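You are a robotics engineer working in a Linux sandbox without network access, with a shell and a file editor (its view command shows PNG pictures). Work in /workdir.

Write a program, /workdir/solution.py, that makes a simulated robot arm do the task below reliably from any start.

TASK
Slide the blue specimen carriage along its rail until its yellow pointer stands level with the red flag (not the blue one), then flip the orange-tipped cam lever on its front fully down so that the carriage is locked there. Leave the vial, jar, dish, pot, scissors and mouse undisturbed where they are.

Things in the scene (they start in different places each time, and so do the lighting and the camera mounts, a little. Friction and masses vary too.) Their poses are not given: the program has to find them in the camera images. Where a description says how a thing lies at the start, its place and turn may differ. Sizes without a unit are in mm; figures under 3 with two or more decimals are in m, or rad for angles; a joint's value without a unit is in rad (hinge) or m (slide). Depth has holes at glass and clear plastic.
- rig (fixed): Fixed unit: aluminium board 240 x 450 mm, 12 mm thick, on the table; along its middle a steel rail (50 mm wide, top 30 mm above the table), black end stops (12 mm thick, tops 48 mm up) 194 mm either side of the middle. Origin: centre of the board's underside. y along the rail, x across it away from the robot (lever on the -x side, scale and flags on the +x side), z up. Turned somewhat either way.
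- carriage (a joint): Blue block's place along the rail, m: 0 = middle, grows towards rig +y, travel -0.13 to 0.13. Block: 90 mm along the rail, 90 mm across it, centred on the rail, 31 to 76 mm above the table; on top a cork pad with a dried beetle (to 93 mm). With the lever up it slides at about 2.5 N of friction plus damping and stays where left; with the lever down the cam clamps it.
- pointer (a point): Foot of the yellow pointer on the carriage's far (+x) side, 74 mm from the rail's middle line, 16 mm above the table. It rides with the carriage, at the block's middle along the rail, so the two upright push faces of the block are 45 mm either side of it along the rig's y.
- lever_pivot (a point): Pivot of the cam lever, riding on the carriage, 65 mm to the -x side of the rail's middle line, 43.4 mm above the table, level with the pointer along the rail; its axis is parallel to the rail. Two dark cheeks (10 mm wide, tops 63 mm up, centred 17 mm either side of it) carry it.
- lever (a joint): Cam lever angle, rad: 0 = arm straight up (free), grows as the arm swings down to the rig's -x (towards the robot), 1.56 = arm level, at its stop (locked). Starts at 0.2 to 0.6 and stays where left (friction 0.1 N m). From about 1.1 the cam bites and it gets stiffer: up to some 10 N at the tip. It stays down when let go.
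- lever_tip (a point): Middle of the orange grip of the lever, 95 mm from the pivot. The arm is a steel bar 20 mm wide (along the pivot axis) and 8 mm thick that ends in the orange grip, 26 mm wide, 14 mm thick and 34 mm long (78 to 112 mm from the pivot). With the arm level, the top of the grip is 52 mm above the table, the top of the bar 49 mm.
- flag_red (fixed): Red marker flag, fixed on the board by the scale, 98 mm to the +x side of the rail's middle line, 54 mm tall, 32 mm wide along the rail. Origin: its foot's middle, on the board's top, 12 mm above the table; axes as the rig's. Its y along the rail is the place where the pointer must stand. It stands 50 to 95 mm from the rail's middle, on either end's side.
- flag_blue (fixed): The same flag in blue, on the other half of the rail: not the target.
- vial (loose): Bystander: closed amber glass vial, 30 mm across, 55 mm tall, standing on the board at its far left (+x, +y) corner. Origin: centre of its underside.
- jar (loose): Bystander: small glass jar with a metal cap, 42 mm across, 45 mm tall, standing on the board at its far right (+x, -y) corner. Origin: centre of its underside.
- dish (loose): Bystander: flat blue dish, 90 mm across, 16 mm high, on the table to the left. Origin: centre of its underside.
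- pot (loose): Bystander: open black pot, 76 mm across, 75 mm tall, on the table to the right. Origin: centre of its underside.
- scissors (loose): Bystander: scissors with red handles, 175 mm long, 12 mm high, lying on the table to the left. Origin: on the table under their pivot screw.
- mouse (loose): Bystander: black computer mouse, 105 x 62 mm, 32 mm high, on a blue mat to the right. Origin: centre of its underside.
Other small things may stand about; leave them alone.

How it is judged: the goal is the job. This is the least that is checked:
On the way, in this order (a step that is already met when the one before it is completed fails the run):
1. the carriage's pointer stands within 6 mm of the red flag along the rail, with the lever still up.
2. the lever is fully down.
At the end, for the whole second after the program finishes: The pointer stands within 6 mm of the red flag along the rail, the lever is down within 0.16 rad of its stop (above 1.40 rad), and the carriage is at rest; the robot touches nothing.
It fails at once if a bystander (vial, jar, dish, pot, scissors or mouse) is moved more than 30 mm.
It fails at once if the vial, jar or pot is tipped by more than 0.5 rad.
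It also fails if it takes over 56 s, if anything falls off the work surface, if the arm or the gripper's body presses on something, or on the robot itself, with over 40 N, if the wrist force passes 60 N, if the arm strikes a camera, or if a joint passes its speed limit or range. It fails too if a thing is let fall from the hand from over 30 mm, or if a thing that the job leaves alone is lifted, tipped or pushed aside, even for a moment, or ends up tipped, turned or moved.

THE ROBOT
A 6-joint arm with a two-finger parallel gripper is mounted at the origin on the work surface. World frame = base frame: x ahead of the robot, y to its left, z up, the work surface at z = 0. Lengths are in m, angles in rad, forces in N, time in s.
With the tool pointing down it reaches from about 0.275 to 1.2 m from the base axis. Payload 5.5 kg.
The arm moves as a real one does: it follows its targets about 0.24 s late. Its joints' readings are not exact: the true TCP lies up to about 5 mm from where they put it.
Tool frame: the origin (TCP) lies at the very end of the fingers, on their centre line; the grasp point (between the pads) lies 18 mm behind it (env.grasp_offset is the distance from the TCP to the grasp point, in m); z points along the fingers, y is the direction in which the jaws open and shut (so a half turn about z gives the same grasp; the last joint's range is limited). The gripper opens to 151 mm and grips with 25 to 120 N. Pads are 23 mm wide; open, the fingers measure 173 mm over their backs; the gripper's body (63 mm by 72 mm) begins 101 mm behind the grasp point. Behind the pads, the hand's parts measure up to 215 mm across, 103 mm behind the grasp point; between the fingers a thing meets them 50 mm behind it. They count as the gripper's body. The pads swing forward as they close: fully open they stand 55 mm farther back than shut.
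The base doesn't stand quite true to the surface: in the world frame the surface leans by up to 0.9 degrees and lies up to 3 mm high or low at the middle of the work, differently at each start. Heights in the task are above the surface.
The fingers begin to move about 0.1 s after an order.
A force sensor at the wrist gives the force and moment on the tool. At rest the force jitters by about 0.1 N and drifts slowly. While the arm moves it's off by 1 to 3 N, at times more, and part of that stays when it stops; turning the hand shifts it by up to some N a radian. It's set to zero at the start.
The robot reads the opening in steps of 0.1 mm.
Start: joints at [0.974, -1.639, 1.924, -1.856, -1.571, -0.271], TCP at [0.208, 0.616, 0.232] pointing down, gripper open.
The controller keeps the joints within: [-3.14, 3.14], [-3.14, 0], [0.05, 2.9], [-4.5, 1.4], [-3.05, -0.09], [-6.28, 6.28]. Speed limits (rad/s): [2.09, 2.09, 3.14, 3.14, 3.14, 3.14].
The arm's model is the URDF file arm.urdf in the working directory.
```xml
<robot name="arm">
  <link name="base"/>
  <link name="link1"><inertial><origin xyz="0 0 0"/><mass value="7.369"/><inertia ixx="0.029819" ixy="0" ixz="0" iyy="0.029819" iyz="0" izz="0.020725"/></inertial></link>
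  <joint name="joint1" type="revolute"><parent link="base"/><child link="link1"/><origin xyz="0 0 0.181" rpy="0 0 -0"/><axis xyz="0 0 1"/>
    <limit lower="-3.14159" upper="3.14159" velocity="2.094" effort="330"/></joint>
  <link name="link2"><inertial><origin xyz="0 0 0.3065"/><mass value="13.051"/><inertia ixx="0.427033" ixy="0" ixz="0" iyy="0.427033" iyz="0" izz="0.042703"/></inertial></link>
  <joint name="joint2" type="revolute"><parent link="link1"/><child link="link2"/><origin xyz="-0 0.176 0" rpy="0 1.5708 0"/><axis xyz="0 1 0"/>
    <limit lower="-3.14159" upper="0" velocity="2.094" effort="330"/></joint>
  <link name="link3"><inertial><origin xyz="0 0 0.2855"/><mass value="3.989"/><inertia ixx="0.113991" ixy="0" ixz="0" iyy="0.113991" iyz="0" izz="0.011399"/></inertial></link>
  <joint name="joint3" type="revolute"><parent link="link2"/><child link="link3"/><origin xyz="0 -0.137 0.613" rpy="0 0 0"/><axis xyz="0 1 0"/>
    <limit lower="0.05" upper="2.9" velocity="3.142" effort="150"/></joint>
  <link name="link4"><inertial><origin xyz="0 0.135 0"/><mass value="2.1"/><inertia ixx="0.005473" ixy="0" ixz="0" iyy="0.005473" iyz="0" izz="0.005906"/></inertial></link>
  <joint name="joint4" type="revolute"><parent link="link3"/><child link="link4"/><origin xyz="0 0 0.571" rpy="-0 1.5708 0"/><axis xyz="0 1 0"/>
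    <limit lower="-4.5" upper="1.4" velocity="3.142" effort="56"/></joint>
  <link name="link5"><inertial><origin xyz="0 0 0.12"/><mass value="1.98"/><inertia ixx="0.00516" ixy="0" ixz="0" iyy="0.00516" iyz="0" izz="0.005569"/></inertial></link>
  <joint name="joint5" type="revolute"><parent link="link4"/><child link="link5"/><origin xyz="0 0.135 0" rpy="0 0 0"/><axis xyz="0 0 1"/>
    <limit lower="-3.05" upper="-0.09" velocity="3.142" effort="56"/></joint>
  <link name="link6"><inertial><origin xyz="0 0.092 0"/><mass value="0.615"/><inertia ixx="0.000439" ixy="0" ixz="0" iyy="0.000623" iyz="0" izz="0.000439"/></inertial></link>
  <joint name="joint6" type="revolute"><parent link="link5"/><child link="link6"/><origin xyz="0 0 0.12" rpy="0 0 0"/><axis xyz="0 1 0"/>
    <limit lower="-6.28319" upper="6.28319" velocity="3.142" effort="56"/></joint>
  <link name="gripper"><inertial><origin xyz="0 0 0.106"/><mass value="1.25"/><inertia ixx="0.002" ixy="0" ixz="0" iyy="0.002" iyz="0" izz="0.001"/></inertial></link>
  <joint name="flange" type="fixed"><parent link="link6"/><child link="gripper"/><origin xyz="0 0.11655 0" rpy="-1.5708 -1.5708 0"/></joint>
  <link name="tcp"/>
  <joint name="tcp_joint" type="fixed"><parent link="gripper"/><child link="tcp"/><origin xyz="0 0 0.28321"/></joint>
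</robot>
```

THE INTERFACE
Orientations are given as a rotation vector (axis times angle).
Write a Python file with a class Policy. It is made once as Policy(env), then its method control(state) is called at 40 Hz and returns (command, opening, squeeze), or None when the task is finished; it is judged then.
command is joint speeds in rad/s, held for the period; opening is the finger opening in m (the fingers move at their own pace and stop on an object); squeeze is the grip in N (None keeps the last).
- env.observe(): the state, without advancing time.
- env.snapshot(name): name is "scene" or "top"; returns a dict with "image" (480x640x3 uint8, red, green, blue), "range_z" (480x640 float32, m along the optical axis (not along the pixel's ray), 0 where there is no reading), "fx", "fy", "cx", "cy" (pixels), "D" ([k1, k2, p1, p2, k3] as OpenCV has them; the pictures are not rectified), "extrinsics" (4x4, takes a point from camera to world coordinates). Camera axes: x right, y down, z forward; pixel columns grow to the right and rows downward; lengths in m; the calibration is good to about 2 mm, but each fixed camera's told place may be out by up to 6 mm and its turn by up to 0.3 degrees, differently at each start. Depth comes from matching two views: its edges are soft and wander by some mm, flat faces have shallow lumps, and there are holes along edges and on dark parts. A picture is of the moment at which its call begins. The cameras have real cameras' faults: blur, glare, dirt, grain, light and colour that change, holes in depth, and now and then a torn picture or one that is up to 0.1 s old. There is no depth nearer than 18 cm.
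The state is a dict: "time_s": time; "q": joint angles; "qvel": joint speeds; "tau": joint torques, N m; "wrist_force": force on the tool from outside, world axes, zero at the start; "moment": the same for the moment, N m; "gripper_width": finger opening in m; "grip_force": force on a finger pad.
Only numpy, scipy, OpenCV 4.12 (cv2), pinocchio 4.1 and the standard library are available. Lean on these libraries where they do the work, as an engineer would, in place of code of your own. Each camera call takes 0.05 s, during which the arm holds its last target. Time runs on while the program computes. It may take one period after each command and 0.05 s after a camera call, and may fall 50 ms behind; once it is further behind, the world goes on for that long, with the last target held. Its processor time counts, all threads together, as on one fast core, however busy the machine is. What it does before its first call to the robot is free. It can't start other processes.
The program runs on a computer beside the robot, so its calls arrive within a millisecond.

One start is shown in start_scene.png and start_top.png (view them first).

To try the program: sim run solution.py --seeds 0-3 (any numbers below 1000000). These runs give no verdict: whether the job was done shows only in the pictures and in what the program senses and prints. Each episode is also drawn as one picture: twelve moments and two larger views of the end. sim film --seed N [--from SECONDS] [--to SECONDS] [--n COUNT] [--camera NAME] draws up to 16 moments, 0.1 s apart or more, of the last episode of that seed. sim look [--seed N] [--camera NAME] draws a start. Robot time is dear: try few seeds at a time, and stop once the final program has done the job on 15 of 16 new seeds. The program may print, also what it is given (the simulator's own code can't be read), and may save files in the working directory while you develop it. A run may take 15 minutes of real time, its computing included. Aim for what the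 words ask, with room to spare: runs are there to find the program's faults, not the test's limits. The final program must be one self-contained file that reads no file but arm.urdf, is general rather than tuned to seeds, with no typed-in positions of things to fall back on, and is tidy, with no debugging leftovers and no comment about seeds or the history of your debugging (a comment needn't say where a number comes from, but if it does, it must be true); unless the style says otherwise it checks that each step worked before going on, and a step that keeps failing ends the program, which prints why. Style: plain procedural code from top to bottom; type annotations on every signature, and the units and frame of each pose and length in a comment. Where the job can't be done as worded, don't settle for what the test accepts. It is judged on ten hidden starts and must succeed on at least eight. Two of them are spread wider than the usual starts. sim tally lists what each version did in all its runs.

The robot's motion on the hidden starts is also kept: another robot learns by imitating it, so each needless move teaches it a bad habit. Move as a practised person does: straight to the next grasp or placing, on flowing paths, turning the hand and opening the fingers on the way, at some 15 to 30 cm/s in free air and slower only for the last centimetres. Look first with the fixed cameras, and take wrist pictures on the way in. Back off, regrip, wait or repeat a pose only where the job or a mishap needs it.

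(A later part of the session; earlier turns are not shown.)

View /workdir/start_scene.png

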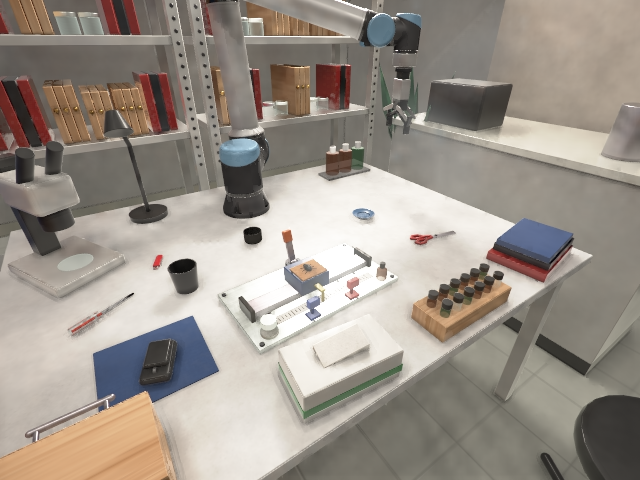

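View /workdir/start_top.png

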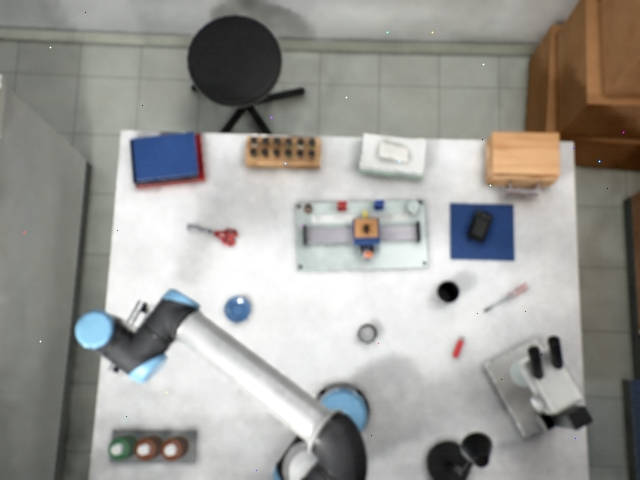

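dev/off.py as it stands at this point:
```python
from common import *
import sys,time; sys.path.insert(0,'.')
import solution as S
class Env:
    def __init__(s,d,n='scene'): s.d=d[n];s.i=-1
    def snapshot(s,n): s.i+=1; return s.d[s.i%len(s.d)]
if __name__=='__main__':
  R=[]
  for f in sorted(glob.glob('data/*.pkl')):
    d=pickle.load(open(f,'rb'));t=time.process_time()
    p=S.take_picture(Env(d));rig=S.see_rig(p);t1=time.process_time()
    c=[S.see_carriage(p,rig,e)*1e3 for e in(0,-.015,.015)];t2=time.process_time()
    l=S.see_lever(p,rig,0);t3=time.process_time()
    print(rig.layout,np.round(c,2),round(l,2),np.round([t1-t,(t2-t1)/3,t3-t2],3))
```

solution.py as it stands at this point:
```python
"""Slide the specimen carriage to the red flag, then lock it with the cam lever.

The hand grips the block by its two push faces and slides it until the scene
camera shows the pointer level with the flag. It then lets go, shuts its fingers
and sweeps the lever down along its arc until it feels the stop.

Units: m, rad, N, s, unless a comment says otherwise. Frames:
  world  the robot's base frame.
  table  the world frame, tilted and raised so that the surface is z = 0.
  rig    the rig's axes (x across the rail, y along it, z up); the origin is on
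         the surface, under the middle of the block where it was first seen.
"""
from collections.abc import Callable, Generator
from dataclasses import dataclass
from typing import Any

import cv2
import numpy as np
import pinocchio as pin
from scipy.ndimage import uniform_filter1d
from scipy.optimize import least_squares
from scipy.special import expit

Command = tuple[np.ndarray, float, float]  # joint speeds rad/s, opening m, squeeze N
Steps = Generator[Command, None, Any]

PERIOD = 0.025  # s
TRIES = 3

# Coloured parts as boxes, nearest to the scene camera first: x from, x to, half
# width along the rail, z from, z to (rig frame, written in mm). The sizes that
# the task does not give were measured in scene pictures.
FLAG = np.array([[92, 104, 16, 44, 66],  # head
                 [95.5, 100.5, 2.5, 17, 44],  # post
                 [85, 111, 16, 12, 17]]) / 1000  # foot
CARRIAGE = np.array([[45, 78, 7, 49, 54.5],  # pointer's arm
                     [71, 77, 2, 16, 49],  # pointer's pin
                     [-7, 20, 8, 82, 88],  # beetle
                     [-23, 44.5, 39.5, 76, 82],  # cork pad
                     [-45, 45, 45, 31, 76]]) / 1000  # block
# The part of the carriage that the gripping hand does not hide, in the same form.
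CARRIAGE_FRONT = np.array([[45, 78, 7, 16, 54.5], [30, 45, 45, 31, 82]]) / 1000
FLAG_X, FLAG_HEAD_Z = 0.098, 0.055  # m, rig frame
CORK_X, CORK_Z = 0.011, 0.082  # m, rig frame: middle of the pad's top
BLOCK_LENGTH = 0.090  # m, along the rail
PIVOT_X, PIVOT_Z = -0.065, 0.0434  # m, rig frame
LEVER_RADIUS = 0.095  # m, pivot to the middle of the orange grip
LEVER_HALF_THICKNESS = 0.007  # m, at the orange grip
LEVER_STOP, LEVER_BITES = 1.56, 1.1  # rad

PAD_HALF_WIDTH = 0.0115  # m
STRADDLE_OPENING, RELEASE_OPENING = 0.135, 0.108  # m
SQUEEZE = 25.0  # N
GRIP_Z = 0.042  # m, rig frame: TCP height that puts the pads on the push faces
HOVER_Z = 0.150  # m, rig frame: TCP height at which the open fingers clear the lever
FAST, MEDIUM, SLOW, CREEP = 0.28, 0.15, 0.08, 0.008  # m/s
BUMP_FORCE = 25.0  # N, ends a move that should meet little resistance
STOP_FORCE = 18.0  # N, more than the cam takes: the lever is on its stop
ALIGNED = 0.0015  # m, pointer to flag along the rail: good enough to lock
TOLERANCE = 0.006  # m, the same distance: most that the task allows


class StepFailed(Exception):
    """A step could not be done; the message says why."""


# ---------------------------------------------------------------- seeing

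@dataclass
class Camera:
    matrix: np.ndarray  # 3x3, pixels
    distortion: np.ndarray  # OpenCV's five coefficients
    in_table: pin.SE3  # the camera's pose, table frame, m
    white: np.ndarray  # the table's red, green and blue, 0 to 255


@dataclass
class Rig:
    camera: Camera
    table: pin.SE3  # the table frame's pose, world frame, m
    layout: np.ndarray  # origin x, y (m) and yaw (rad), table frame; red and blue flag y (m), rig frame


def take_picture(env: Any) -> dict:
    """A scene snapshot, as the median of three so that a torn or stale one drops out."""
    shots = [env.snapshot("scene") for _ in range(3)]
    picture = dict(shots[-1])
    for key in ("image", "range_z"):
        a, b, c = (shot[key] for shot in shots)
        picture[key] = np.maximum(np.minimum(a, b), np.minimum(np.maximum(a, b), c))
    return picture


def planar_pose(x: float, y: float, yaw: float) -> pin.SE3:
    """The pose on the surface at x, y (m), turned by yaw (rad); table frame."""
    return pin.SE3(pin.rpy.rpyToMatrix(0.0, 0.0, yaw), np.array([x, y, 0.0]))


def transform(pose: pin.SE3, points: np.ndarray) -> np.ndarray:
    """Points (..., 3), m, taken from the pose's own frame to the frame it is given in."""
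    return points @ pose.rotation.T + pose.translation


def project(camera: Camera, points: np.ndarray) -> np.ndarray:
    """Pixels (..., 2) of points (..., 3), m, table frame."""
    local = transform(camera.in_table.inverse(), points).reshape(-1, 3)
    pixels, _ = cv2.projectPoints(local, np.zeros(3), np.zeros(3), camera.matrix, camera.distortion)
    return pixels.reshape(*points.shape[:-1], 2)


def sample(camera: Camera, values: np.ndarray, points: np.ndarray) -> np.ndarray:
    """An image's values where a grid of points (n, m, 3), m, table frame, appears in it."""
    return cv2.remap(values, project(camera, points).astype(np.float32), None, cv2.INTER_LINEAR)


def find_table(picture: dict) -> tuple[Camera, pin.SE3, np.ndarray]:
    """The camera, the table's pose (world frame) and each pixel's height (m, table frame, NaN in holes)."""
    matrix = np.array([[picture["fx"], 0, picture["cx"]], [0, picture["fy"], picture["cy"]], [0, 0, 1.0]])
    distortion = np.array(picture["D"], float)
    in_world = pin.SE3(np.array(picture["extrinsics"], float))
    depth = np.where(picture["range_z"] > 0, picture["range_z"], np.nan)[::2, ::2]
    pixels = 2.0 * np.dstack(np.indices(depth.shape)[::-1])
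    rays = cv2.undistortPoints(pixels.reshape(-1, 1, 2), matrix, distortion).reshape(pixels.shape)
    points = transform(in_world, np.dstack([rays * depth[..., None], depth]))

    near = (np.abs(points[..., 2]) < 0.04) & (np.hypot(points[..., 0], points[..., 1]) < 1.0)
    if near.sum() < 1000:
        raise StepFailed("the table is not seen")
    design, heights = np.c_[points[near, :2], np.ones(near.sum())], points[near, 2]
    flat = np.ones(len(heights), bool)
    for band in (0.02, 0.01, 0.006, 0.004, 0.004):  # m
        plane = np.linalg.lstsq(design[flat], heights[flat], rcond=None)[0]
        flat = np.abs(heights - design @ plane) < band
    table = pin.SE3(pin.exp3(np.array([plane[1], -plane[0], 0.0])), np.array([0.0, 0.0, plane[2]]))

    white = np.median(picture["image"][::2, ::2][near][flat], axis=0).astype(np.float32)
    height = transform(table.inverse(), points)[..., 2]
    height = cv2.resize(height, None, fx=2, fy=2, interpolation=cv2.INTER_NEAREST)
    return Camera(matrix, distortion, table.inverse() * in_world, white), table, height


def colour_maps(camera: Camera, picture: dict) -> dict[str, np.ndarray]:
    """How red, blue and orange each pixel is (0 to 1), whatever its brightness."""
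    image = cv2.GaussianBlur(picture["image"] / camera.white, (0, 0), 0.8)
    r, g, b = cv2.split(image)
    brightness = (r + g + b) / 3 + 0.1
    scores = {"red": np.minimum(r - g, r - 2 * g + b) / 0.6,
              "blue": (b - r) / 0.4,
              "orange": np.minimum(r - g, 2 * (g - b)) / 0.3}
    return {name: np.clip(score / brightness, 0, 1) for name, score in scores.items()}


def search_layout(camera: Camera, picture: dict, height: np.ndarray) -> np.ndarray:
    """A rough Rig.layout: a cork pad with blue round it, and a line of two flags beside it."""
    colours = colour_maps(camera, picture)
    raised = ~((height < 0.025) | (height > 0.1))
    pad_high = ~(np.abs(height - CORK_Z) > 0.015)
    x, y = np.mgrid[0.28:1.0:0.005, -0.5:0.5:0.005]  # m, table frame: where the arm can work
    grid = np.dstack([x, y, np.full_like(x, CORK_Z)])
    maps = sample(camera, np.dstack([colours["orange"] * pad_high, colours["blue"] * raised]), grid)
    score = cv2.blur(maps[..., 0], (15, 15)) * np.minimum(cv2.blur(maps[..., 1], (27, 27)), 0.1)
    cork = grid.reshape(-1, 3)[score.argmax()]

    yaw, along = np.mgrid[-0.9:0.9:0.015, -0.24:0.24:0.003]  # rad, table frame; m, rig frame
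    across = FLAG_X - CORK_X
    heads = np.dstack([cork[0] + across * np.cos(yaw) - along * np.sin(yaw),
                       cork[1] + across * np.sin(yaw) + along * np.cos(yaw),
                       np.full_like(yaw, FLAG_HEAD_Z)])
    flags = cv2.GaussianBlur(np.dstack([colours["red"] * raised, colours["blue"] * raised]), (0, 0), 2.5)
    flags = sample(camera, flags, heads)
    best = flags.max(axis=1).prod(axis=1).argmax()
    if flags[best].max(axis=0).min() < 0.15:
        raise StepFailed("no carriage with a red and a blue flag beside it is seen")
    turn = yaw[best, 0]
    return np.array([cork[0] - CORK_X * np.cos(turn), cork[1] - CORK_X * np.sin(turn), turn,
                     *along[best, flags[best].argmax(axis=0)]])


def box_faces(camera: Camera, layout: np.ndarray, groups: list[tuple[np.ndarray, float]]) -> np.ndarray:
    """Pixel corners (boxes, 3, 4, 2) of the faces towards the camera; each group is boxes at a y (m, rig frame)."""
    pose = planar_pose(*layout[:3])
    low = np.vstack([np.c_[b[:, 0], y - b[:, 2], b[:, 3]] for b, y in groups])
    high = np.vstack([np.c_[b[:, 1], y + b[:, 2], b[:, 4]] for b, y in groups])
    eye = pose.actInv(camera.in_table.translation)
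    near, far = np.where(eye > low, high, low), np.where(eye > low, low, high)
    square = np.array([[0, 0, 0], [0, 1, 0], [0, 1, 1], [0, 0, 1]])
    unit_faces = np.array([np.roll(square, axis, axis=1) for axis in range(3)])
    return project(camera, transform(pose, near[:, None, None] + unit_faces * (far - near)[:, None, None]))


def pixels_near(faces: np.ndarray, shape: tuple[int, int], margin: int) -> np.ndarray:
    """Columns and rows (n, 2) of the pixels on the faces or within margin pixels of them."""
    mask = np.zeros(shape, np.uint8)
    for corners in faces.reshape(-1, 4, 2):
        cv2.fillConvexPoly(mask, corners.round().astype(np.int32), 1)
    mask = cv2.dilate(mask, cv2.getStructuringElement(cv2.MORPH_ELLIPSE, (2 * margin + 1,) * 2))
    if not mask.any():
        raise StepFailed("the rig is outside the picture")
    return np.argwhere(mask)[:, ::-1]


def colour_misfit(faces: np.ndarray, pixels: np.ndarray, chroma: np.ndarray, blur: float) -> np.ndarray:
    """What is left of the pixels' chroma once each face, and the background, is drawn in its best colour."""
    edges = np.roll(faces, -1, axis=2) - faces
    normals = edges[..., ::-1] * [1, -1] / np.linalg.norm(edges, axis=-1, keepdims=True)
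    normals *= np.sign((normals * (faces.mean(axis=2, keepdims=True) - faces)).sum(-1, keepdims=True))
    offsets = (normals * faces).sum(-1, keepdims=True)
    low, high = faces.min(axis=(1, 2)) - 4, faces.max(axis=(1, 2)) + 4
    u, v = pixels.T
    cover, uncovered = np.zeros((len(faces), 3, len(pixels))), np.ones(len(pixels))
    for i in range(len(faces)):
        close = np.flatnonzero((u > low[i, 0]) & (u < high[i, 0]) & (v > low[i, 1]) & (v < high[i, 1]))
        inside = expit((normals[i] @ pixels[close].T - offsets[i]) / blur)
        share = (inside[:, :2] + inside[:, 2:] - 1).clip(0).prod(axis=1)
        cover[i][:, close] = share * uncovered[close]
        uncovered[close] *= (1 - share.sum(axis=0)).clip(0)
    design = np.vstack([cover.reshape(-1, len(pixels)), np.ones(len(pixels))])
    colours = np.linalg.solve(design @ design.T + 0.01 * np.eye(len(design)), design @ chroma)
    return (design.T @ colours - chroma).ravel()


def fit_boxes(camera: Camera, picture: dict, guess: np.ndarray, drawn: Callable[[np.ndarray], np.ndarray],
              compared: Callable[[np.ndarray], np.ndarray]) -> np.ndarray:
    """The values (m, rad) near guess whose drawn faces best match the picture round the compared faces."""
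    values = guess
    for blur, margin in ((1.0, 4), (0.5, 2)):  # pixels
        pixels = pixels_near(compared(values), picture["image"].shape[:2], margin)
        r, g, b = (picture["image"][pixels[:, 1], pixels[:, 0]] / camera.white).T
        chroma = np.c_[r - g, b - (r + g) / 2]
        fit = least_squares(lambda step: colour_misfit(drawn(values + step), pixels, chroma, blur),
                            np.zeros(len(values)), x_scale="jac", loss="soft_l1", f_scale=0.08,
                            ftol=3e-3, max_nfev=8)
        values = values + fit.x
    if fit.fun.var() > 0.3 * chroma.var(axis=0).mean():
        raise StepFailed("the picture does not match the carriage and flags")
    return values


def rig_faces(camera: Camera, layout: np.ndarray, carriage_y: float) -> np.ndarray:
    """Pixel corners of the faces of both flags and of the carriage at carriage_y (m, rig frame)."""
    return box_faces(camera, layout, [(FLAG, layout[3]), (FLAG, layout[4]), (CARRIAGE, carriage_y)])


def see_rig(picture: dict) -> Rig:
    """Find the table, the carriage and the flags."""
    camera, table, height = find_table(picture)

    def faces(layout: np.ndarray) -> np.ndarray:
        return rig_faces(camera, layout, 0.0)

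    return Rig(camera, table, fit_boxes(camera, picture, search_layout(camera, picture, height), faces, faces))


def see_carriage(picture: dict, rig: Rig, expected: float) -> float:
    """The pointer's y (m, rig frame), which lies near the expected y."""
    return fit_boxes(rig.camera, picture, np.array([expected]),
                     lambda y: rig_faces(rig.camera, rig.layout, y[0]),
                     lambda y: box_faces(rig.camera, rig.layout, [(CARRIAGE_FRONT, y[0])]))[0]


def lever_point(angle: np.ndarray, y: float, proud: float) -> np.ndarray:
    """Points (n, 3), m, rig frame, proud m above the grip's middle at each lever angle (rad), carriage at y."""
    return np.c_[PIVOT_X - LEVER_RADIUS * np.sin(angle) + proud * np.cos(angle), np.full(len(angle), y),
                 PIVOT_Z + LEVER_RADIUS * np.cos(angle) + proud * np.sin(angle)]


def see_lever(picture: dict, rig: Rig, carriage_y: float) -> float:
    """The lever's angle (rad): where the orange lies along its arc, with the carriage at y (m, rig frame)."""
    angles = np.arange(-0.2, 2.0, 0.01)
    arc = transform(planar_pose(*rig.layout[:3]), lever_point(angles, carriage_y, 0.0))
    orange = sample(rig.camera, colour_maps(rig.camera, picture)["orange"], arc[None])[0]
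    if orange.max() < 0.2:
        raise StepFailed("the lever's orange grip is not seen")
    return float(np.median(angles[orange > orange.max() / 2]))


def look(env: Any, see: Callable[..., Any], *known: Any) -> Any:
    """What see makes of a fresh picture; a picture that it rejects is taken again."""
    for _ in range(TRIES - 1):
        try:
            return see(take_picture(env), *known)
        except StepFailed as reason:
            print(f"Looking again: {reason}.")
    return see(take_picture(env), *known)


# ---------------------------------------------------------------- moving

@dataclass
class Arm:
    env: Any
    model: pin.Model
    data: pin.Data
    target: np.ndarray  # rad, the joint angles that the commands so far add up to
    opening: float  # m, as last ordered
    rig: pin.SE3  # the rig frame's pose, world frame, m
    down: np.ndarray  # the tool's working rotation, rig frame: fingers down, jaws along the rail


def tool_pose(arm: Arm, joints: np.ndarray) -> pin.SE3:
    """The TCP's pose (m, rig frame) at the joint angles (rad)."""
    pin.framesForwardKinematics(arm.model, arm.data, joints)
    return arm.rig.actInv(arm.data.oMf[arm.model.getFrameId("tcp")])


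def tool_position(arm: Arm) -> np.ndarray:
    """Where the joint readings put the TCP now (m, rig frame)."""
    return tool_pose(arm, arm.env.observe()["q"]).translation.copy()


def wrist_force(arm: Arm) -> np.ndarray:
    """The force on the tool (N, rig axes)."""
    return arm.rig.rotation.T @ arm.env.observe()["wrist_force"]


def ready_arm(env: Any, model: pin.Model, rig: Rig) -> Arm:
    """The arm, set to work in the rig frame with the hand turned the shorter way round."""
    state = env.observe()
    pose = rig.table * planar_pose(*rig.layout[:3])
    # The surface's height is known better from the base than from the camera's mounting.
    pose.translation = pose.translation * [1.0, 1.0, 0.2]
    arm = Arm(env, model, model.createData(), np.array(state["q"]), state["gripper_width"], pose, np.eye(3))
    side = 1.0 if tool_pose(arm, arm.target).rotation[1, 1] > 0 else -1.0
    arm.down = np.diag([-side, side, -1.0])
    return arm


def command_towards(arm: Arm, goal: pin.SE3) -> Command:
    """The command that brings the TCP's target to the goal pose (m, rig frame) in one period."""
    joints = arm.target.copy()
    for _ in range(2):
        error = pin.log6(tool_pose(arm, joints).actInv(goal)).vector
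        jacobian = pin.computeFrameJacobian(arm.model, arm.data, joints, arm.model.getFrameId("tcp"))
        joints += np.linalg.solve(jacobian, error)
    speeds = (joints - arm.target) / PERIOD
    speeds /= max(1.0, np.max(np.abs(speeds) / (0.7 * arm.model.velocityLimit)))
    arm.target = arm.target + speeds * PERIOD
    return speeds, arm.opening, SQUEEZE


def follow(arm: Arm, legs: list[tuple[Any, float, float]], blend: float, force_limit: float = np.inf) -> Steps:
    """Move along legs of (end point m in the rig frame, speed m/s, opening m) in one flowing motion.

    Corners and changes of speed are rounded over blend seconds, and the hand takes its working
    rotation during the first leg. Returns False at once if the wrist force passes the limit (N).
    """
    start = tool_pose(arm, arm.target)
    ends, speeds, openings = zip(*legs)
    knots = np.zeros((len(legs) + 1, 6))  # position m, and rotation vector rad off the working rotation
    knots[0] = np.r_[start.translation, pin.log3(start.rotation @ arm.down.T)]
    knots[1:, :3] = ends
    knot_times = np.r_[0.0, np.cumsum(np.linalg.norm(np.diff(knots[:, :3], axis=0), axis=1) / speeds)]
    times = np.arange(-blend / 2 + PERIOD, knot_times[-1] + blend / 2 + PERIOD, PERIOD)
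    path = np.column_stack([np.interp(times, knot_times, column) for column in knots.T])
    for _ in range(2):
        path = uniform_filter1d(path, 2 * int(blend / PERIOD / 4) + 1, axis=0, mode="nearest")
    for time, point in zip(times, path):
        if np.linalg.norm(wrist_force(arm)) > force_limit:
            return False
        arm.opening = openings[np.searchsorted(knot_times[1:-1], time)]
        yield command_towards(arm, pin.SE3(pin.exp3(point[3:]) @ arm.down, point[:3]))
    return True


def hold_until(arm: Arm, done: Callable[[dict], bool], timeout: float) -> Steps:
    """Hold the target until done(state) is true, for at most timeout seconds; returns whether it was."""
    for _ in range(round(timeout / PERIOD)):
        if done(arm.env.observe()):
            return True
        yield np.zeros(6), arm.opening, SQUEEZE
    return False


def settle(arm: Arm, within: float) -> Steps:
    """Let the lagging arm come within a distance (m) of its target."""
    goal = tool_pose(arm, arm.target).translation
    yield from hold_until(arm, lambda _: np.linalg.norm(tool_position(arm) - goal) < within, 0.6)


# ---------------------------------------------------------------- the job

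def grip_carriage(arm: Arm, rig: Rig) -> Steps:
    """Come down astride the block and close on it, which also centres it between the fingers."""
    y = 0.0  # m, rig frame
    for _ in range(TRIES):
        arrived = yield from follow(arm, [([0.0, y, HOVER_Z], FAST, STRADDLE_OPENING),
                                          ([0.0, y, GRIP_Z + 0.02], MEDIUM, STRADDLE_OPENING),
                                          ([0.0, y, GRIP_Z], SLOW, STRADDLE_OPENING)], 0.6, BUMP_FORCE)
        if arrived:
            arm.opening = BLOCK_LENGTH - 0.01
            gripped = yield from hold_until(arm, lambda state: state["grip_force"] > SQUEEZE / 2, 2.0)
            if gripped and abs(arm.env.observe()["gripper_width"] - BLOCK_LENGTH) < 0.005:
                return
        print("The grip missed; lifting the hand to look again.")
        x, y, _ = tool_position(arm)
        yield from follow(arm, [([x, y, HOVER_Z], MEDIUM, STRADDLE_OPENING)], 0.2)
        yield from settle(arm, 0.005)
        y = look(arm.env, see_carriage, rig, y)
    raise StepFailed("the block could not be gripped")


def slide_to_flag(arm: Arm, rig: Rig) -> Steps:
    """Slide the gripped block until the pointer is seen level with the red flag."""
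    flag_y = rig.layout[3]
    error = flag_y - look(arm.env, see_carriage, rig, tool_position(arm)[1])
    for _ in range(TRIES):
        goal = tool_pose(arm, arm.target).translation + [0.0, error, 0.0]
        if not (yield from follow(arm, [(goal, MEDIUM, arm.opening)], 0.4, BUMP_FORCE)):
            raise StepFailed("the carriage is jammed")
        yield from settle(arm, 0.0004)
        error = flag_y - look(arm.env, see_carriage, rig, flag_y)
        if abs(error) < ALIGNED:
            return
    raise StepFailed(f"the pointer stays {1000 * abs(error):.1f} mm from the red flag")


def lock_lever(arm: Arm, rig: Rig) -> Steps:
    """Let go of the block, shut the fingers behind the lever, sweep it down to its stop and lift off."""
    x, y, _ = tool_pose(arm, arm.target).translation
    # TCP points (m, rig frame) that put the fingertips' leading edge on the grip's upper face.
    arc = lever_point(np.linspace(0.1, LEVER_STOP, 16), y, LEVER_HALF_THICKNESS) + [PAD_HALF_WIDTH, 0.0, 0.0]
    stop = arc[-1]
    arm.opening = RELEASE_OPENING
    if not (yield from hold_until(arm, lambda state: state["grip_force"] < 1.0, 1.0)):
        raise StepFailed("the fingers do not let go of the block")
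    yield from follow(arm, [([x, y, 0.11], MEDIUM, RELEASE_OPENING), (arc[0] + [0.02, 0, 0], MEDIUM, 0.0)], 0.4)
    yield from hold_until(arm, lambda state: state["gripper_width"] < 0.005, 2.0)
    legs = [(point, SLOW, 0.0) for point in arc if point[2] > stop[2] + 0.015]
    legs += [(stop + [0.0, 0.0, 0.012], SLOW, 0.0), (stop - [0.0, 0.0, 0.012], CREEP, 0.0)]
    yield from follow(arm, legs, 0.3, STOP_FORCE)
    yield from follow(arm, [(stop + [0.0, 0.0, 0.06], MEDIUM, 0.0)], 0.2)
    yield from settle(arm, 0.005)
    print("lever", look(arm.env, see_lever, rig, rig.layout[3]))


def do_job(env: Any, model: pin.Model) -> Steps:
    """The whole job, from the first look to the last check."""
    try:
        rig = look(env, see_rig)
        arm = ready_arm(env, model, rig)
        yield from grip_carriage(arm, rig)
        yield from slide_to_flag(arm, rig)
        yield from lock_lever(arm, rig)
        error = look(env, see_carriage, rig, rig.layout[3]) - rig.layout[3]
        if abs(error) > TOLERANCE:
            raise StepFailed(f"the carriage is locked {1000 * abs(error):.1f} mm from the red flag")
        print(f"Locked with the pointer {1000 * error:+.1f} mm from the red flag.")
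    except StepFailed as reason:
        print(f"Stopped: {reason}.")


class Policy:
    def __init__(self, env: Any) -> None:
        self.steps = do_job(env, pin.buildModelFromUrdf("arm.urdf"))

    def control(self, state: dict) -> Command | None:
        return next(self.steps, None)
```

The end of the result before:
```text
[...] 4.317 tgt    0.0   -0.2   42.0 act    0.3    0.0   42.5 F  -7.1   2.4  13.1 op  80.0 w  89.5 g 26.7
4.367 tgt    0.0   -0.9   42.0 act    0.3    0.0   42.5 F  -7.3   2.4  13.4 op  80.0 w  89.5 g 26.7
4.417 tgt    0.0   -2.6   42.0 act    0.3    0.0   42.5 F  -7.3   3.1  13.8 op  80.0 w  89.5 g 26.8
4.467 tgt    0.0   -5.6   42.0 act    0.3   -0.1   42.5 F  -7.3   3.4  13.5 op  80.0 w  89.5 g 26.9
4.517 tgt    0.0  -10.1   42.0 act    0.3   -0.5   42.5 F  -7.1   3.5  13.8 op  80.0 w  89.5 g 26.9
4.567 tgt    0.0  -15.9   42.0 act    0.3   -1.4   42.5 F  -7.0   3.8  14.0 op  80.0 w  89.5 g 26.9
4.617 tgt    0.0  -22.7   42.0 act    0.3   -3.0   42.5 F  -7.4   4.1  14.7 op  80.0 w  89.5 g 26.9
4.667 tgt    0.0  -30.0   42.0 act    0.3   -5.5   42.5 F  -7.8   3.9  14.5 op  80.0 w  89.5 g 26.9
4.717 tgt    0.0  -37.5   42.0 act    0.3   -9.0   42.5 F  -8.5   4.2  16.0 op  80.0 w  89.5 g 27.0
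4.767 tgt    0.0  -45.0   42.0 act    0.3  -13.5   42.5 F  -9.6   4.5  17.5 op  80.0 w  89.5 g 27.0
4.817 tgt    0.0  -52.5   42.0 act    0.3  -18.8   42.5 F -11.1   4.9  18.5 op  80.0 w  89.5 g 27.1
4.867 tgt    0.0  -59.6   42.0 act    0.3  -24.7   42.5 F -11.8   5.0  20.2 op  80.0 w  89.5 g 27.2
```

```bash
cd /workdir; cat > dev/shots.py <<'E'
from off import *
def load(name):
    d=pickle.load(open('logs/%s.pkl'%name,'rb'));sh=[s for t,s in d['shots']]
    pics=[S.take_picture(Env({'scene':sh[i:i+3]})) for i in range(0,len(sh)-2,3)]
    return d,pics,S.see_rig(pics[0])
def gripbox(rig,y,a):
    c=np.array([[r,w,t] for r in(.078,.112) for w in(-.013,.013) for t in(-.007,.007)])
    P=np.c_[S.PIVOT_X-c[:,0]*np.sin(a)+c[:,2]*np.cos(a),y+c[:,1],S.PIVOT_Z+c[:,0]*np.cos(a)+c[:,2]*np.sin(a)]
    return S.project(rig.camera,S.transform(S.planar_pose(*rig.layout[:3]),P))
if __name__=='__main__':
    d,pics,rig=load(sys.argv[1]);L=[];k=7
    x0,y0=(S.project(rig.camera,S.transform(S.planar_pose(*rig.layout[:3]),np.array([[0,rig.layout[3]/2,.07]])))[0]-[62,60]).astype(int)
    for i in (1,2,-1):
        a=cv2.resize(pics[i]['image'][y0:y0+115,x0:x0+105,::-1],None,fx=k,fy=k,interpolation=cv2.INTER_CUBIC)
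        if i==-1:
            h=cv2.convexHull(((gripbox(rig,rig.layout[3],1.56)-[x0,y0]+.5)*k).astype(np.int32));cv2.polylines(a,[h],True,(0,255,0),1)
        L.append(a)
    cv2.imwrite('pics/s.png',np.hstack(L))
E
python3 dev/shots.py 149021416167
```

View /workdir/pics/s.png

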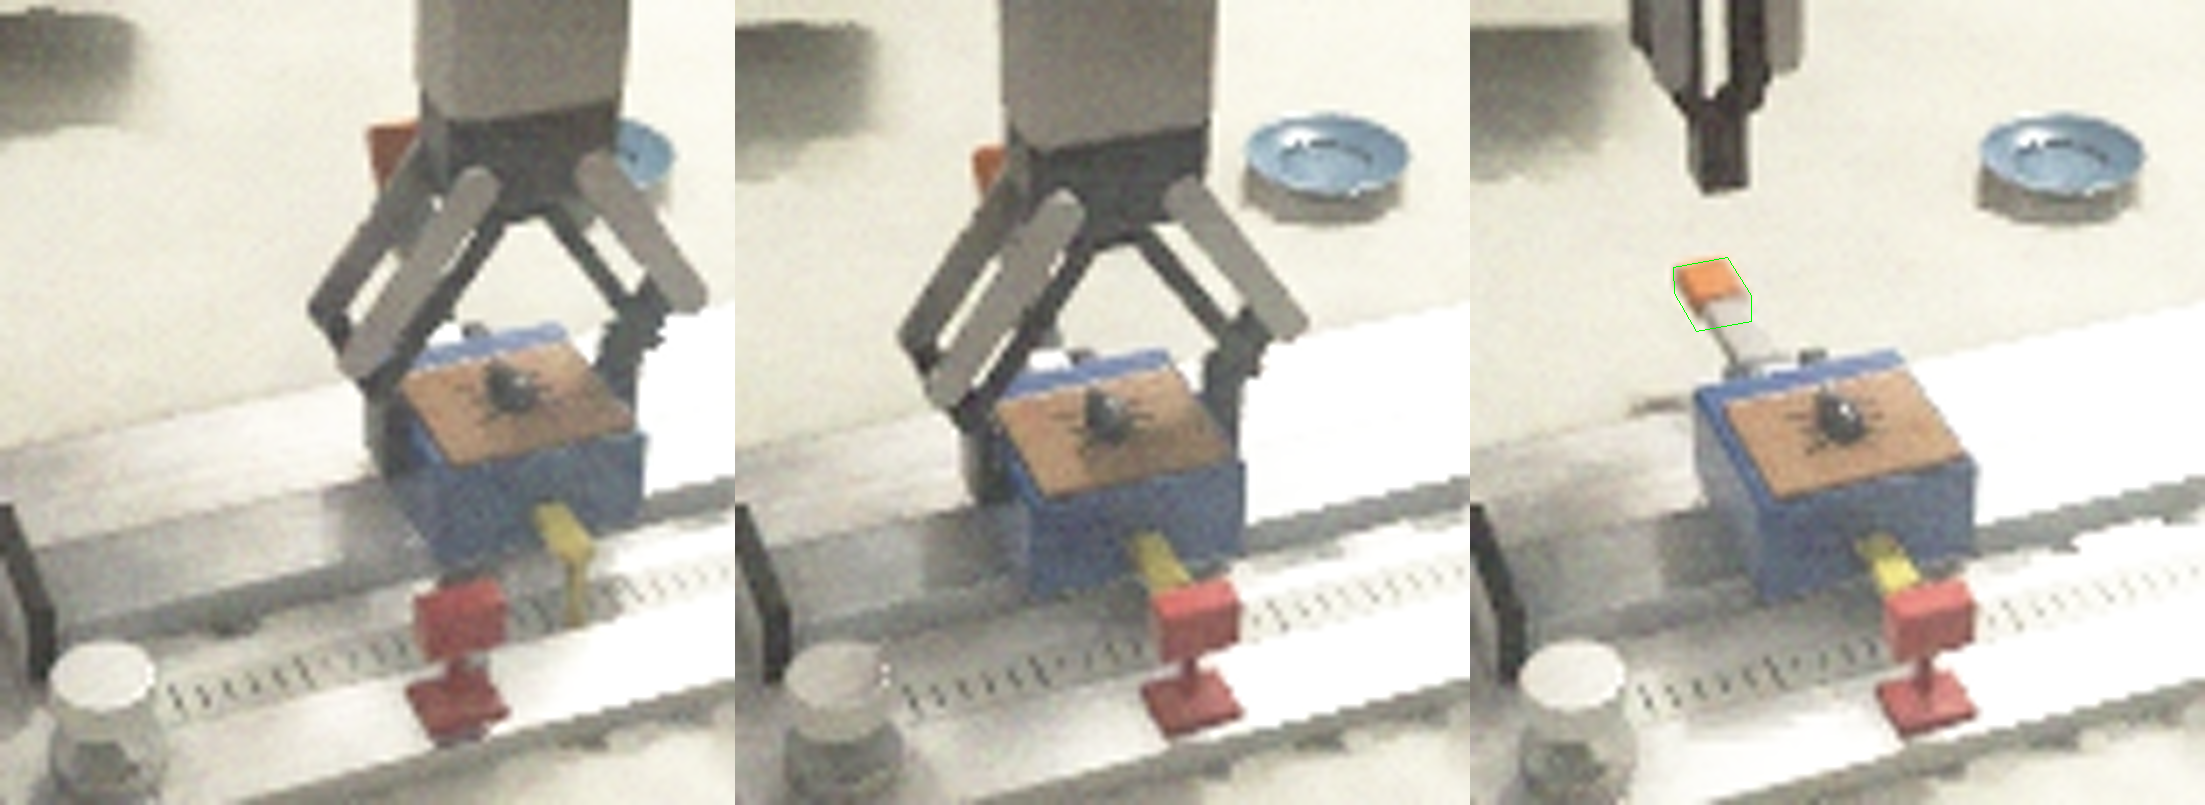

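```bash
cd /workdir; python3 - <<'E'
s=open('solution.py').read()
def rep(a,b):
    global s
    assert s.count(a)==1,a
    s=s.replace(a,b)
rep('''The hand grips the block by its two push faces and slides it until the scene
camera shows the pointer level with the flag. It then lets go, shuts its fingers
and sweeps the lever down along its arc until it feels the stop.
''','''The hand takes the block between its fingers and slides it until the scene camera
shows the pointer level with the flag. It then lets go, shuts its fingers and
sweeps the lever down along its arc until it feels the stop.
''')
a=s.index('LEVER_RADIUS = ');b=s.index('class StepFailed')
s=s[:a]+'''LEVER_RADIUS, LEVER_LENGTH = 0.095, 0.112  # m, from the pivot to the orange grip's middle and end
LEVER_HALF_THICKNESS = 0.007  # m, at the orange grip
LEVER_LOWEST_START, LEVER_STOP = 0.2, 1.56  # rad
LEVER_DOWN = 1.47  # rad: seen beyond this, the lever counts as on its stop

PAD_HALF_WIDTH = 0.0115  # m
PLAY = 0.001  # m left between fingers and block: a squeezed block would bind the stiff arm to the rail
STRADDLE_OPENING, HOLD_OPENING, RELEASE_OPENING = 0.135, BLOCK_LENGTH + PLAY, 0.102  # m
SQUEEZE = 25.0  # N
HOVER_Z = 0.140  # m, rig frame: TCP height at which the open fingers clear the lever
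HOLD_Z = 0.036  # m, rig frame: TCP height that puts the pads on the push faces
CLEAR_Z = 0.095  # m, rig frame: TCP height from which the rising hand may shut
HEIGHT_DOUBT = 0.010  # m, how far a height in the rig frame may be out
FAST, MEDIUM, SLOW, CREEP = 0.28, 0.15, 0.10, 0.010  # m/s
BUMP_FORCE = 25.0  # N, ends any move towards something
STOP_FORCE = 15.0  # N upwards, more than the cam takes: the lever is on its stop
ALIGNED = 0.0025  # m, pointer to flag along the rail: good enough to lock
TOLERANCE = 0.006  # m, the same distance: the most that the task allows


'''+s[b:]
a=s.index('def lever_point');b=s.index('def look(')
s=s[:a]+'''def lever_arc(angles: np.ndarray, carriage_y: float) -> np.ndarray:
    """The middle of the orange grip's upper face (n, 3), m, rig frame, at each lever angle (rad)."""
    sin, cos = np.sin(angles), np.cos(angles)
    return np.c_[PIVOT_X - LEVER_RADIUS * sin + LEVER_HALF_THICKNESS * cos, np.full(len(angles), carriage_y),
                 PIVOT_Z + LEVER_RADIUS * cos + LEVER_HALF_THICKNESS * sin]


def see_lock(picture: dict, rig: Rig) -> tuple[float, float]:
    """The pointer's distance past the red flag (m, rig y) and the lever's angle (rad)."""
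    carriage_y = see_carriage(picture, rig, rig.layout[3])
    angles = np.arange(-0.2, 2.0, 0.01)
    arc = transform(planar_pose(*rig.layout[:3]), lever_arc(angles, carriage_y))
    orange = sample(rig.camera, colour_maps(rig.camera, picture)["orange"], arc[None])[0]
    if orange.max() < 0.2:
        raise StepFailed("the lever's orange grip is not seen")
    return carriage_y - rig.layout[3], float(np.median(angles[orange > orange.max() / 2]))


'''+s[b:]
rep('''def follow(arm: Arm, legs: list[tuple[Any, float, float]], blend: float, force_limit: float = np.inf) -> Steps:''',
'''def follow(arm: Arm, legs: list[Leg], blend: float, force_limit: ArrayLike = np.inf) -> Steps:''')
rep('''Move along legs of (end point m in the rig frame, speed m/s, opening m) in one flowing motion.''','''Move along the legs in one flowing motion.''')
rep('''Returns False at once if the wrist force passes the limit (N).''','''Returns False at once if the wrist force passes the limit
    (N, the same or one each for the rig's axes).''')
rep("2 * int(blend / PERIOD / 4) + 1","2 * round(blend / PERIOD / 4) + 1")
rep("np.linalg.norm(wrist_force(arm)) > force_limit","np.any(np.abs(wrist_force(arm)) > force_limit)")
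rep("Steps = Generator","Leg = tuple[ArrayLike, float, float]  # the TCP's end point m in the rig frame, speed m/s, opening m\nSteps = Generator")
rep("from scipy.ndimage","from numpy.typing import ArrayLike\nfrom scipy.ndimage")
rep("the gripping hand does not hide","the hand holding it does not hide")
a=s.index('def grip_carriage');b=s.index('class Policy')
s=s[:a]+'''def take_carriage(arm: Arm, rig: Rig) -> Steps:
    """Come down astride the block and close in on it, which also centres it between the fingers."""
    y = 0.0  # m, rig frame
    for _ in range(TRIES):
        arrived = yield from follow(arm, [([0.0, y, HOVER_Z], FAST, STRADDLE_OPENING),
                                          ([0.0, y, HOLD_Z], MEDIUM, STRADDLE_OPENING)], 0.6, BUMP_FORCE)
        if arrived:
            arm.opening = HOLD_OPENING
            closed = yield from hold_until(arm, lambda state: state["gripper_width"] < HOLD_OPENING + PLAY, 1.0)
            if closed and np.abs(wrist_force(arm)).max() < BUMP_FORCE:
                return
        print("The fingers met something on their way round the block; lifting to look again.")
        x, y, z = tool_position(arm)
        yield from follow(arm, [([x, y, max(z + 0.02, HOVER_Z)], MEDIUM, STRADDLE_OPENING)], 0.1)
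        yield from settle(arm, 0.005)
        y = look(arm.env, see_carriage, rig, 0.0)
    raise StepFailed("the fingers could not be closed round the block")


def slide_to_flag(arm: Arm, rig: Rig) -> Steps:
    """Slide the held block until the pointer is seen level with the red flag."""
    flag_y = rig.layout[3]  # m, rig frame
    to_go = flag_y - look(arm.env, see_carriage, rig, tool_position(arm)[1])  # m, rig y
    for _ in range(TRIES):
        goal = tool_pose(arm, arm.target).translation + [0.0, to_go + np.sign(to_go) * PLAY / 2, 0.0]
        if not (yield from follow(arm, [(goal, MEDIUM, HOLD_OPENING)], 0.4, BUMP_FORCE)):
            raise StepFailed("the carriage is jammed")
        yield from settle(arm, 0.001)
        to_go = flag_y - look(arm.env, see_carriage, rig, flag_y)
        if abs(to_go) < ALIGNED:
            return
    raise StepFailed(f"the pointer stays {1000 * abs(to_go):.1f} mm from the red flag")


def sweep_legs(angle: float, y: float) -> list[Leg]:
    """Legs that push the lever from just behind an angle (rad) onto its stop, at the hand's y (m, rig frame)."""
    # The shut fingertips' leading edge runs along the arc.
    arc = lever_arc(np.linspace(angle - 0.2, LEVER_STOP, 16), y) + [PAD_HALF_WIDTH, 0.0, 0.0]
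    doubt = np.array([0.0, 0.0, HEIGHT_DOUBT])
    legs = [(point, SLOW, 0.0) for point in arc if point[2] > arc[-1, 2] + HEIGHT_DOUBT]
    return legs + [(arc[-1] + doubt, SLOW, 0.0), (arc[-1] - 1.5 * doubt, CREEP, 0.0)]


def lock_lever(arm: Arm, rig: Rig) -> Steps:
    """Let go of the block, sweep the lever onto its stop with shut fingers, lift off and check the result."""
    x, y, _ = tool_pose(arm, arm.target).translation  # m, rig frame
    legs = [([x, y, CLEAR_Z], MEDIUM, RELEASE_OPENING), ([x - 0.015, y, CLEAR_Z + 0.033], MEDIUM, 0.0)]
    legs += sweep_legs(LEVER_LOWEST_START, y)
    for attempt in range(TRIES):
        yield from follow(arm, legs, 0.3, [BUMP_FORCE, BUMP_FORCE, STOP_FORCE + 5.0 * attempt])
        above = tool_position(arm) + [0.0, 0.0, 0.05]
        yield from follow(arm, [(above, MEDIUM, 0.0)], 0.1)
        yield from settle(arm, 0.01)
        error, angle = look(arm.env, see_lock, rig)
        report = f"the pointer is {1000 * error:+.1f} mm from the red flag and the lever at {angle:.2f} rad"
        if abs(error) > TOLERANCE:
            raise StepFailed(f"the carriage has shifted: {report}")
        if angle > LEVER_DOWN:
            print(f"Locked: {report}.")
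            return
        print(f"Not locked yet: {report}.")
        sweep = sweep_legs(angle, y)
        z = max(above[2], PIVOT_Z + LEVER_LENGTH * np.cos(angle) + 0.025)  # m, rig frame: over the lever's end
        legs = [([above[0], y, z], MEDIUM, 0.0), ([sweep[0][0][0], y, z], MEDIUM, 0.0)] + sweep
    raise StepFailed("the lever does not go fully down")


def do_job(env: Any, model: pin.Model) -> Steps:
    """The whole job, from the first look to the last check."""
    try:
        rig = look(env, see_rig)
        arm = ready_arm(env, model, rig)
        yield from take_carriage(arm, rig)
        yield from slide_to_flag(arm, rig)
        yield from lock_lever(arm, rig)
    except StepFailed as reason:
        print(f"Stopped: {reason}.")


'''+s[b:]
open('solution.py','w').write(s)
E
cat solution.py dev/tail.py > dev/logged.py; sim run dev/logged.py --seeds 1-3
```

```text
seed 1: ran (11.31 s, 0.13 s of it while the program computed)
  peaks (forces smoothed over 0.04 s; joint_speed as a share of its limit): {'wrist_N': 27.58, 'joint_speed': 0.25}
  printed:
    Locked: the pointer is +2.4 mm from the red flag and the lever at 1.60 rad.
    log 389478273652 t=9.91 [ 0.5546  0.1558  0.226  -0.0904  0.0697]
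seed 2: ran (18.28 s, 0.46 s of it while the program computed)
  peaks (forces smoothed over 0.04 s; joint_speed as a share of its limit): {'wrist_N': 44.14, 'joint_speed': 0.28}
  printed:
    Not locked yet: the pointer is +1.5 mm from the red flag and the lever at 0.93 rad.
    Not locked yet: the pointer is +1.5 mm from the red flag and the lever at 0.93 rad.
    Not locked yet: the pointer is +1.5 mm from the red flag and the lever at 0.96 rad.
    Stopped: the lever does not go fully down.
    log 406810705988 t=16.88 [ 0.5901 -0.0034 -0.2099 -0.0667  0.0807]
seed 3: ran (12.07 s, 0.17 s of it while the program computed)
  peaks (forces smoothed over 0.04 s; joint_speed as a share of its limit): {'wrist_N': 26.97, 'joint_speed': 0.29}
  printed:
    Locked: the pointer is +1.9 mm from the red flag and the lever at 1.54 rad.
    log 393285133586 t=10.67 [ 0.5544 -0.0442  0.0461 -0.0965  0.0634]
seed 1 drawn, picture: /workdir/pics/film_29_1.png
seed 2 drawn, picture: /workdir/pics/film_29_2.png
seed 3 drawn, picture: /workdir/pics/film_29_3.png
3 run
```

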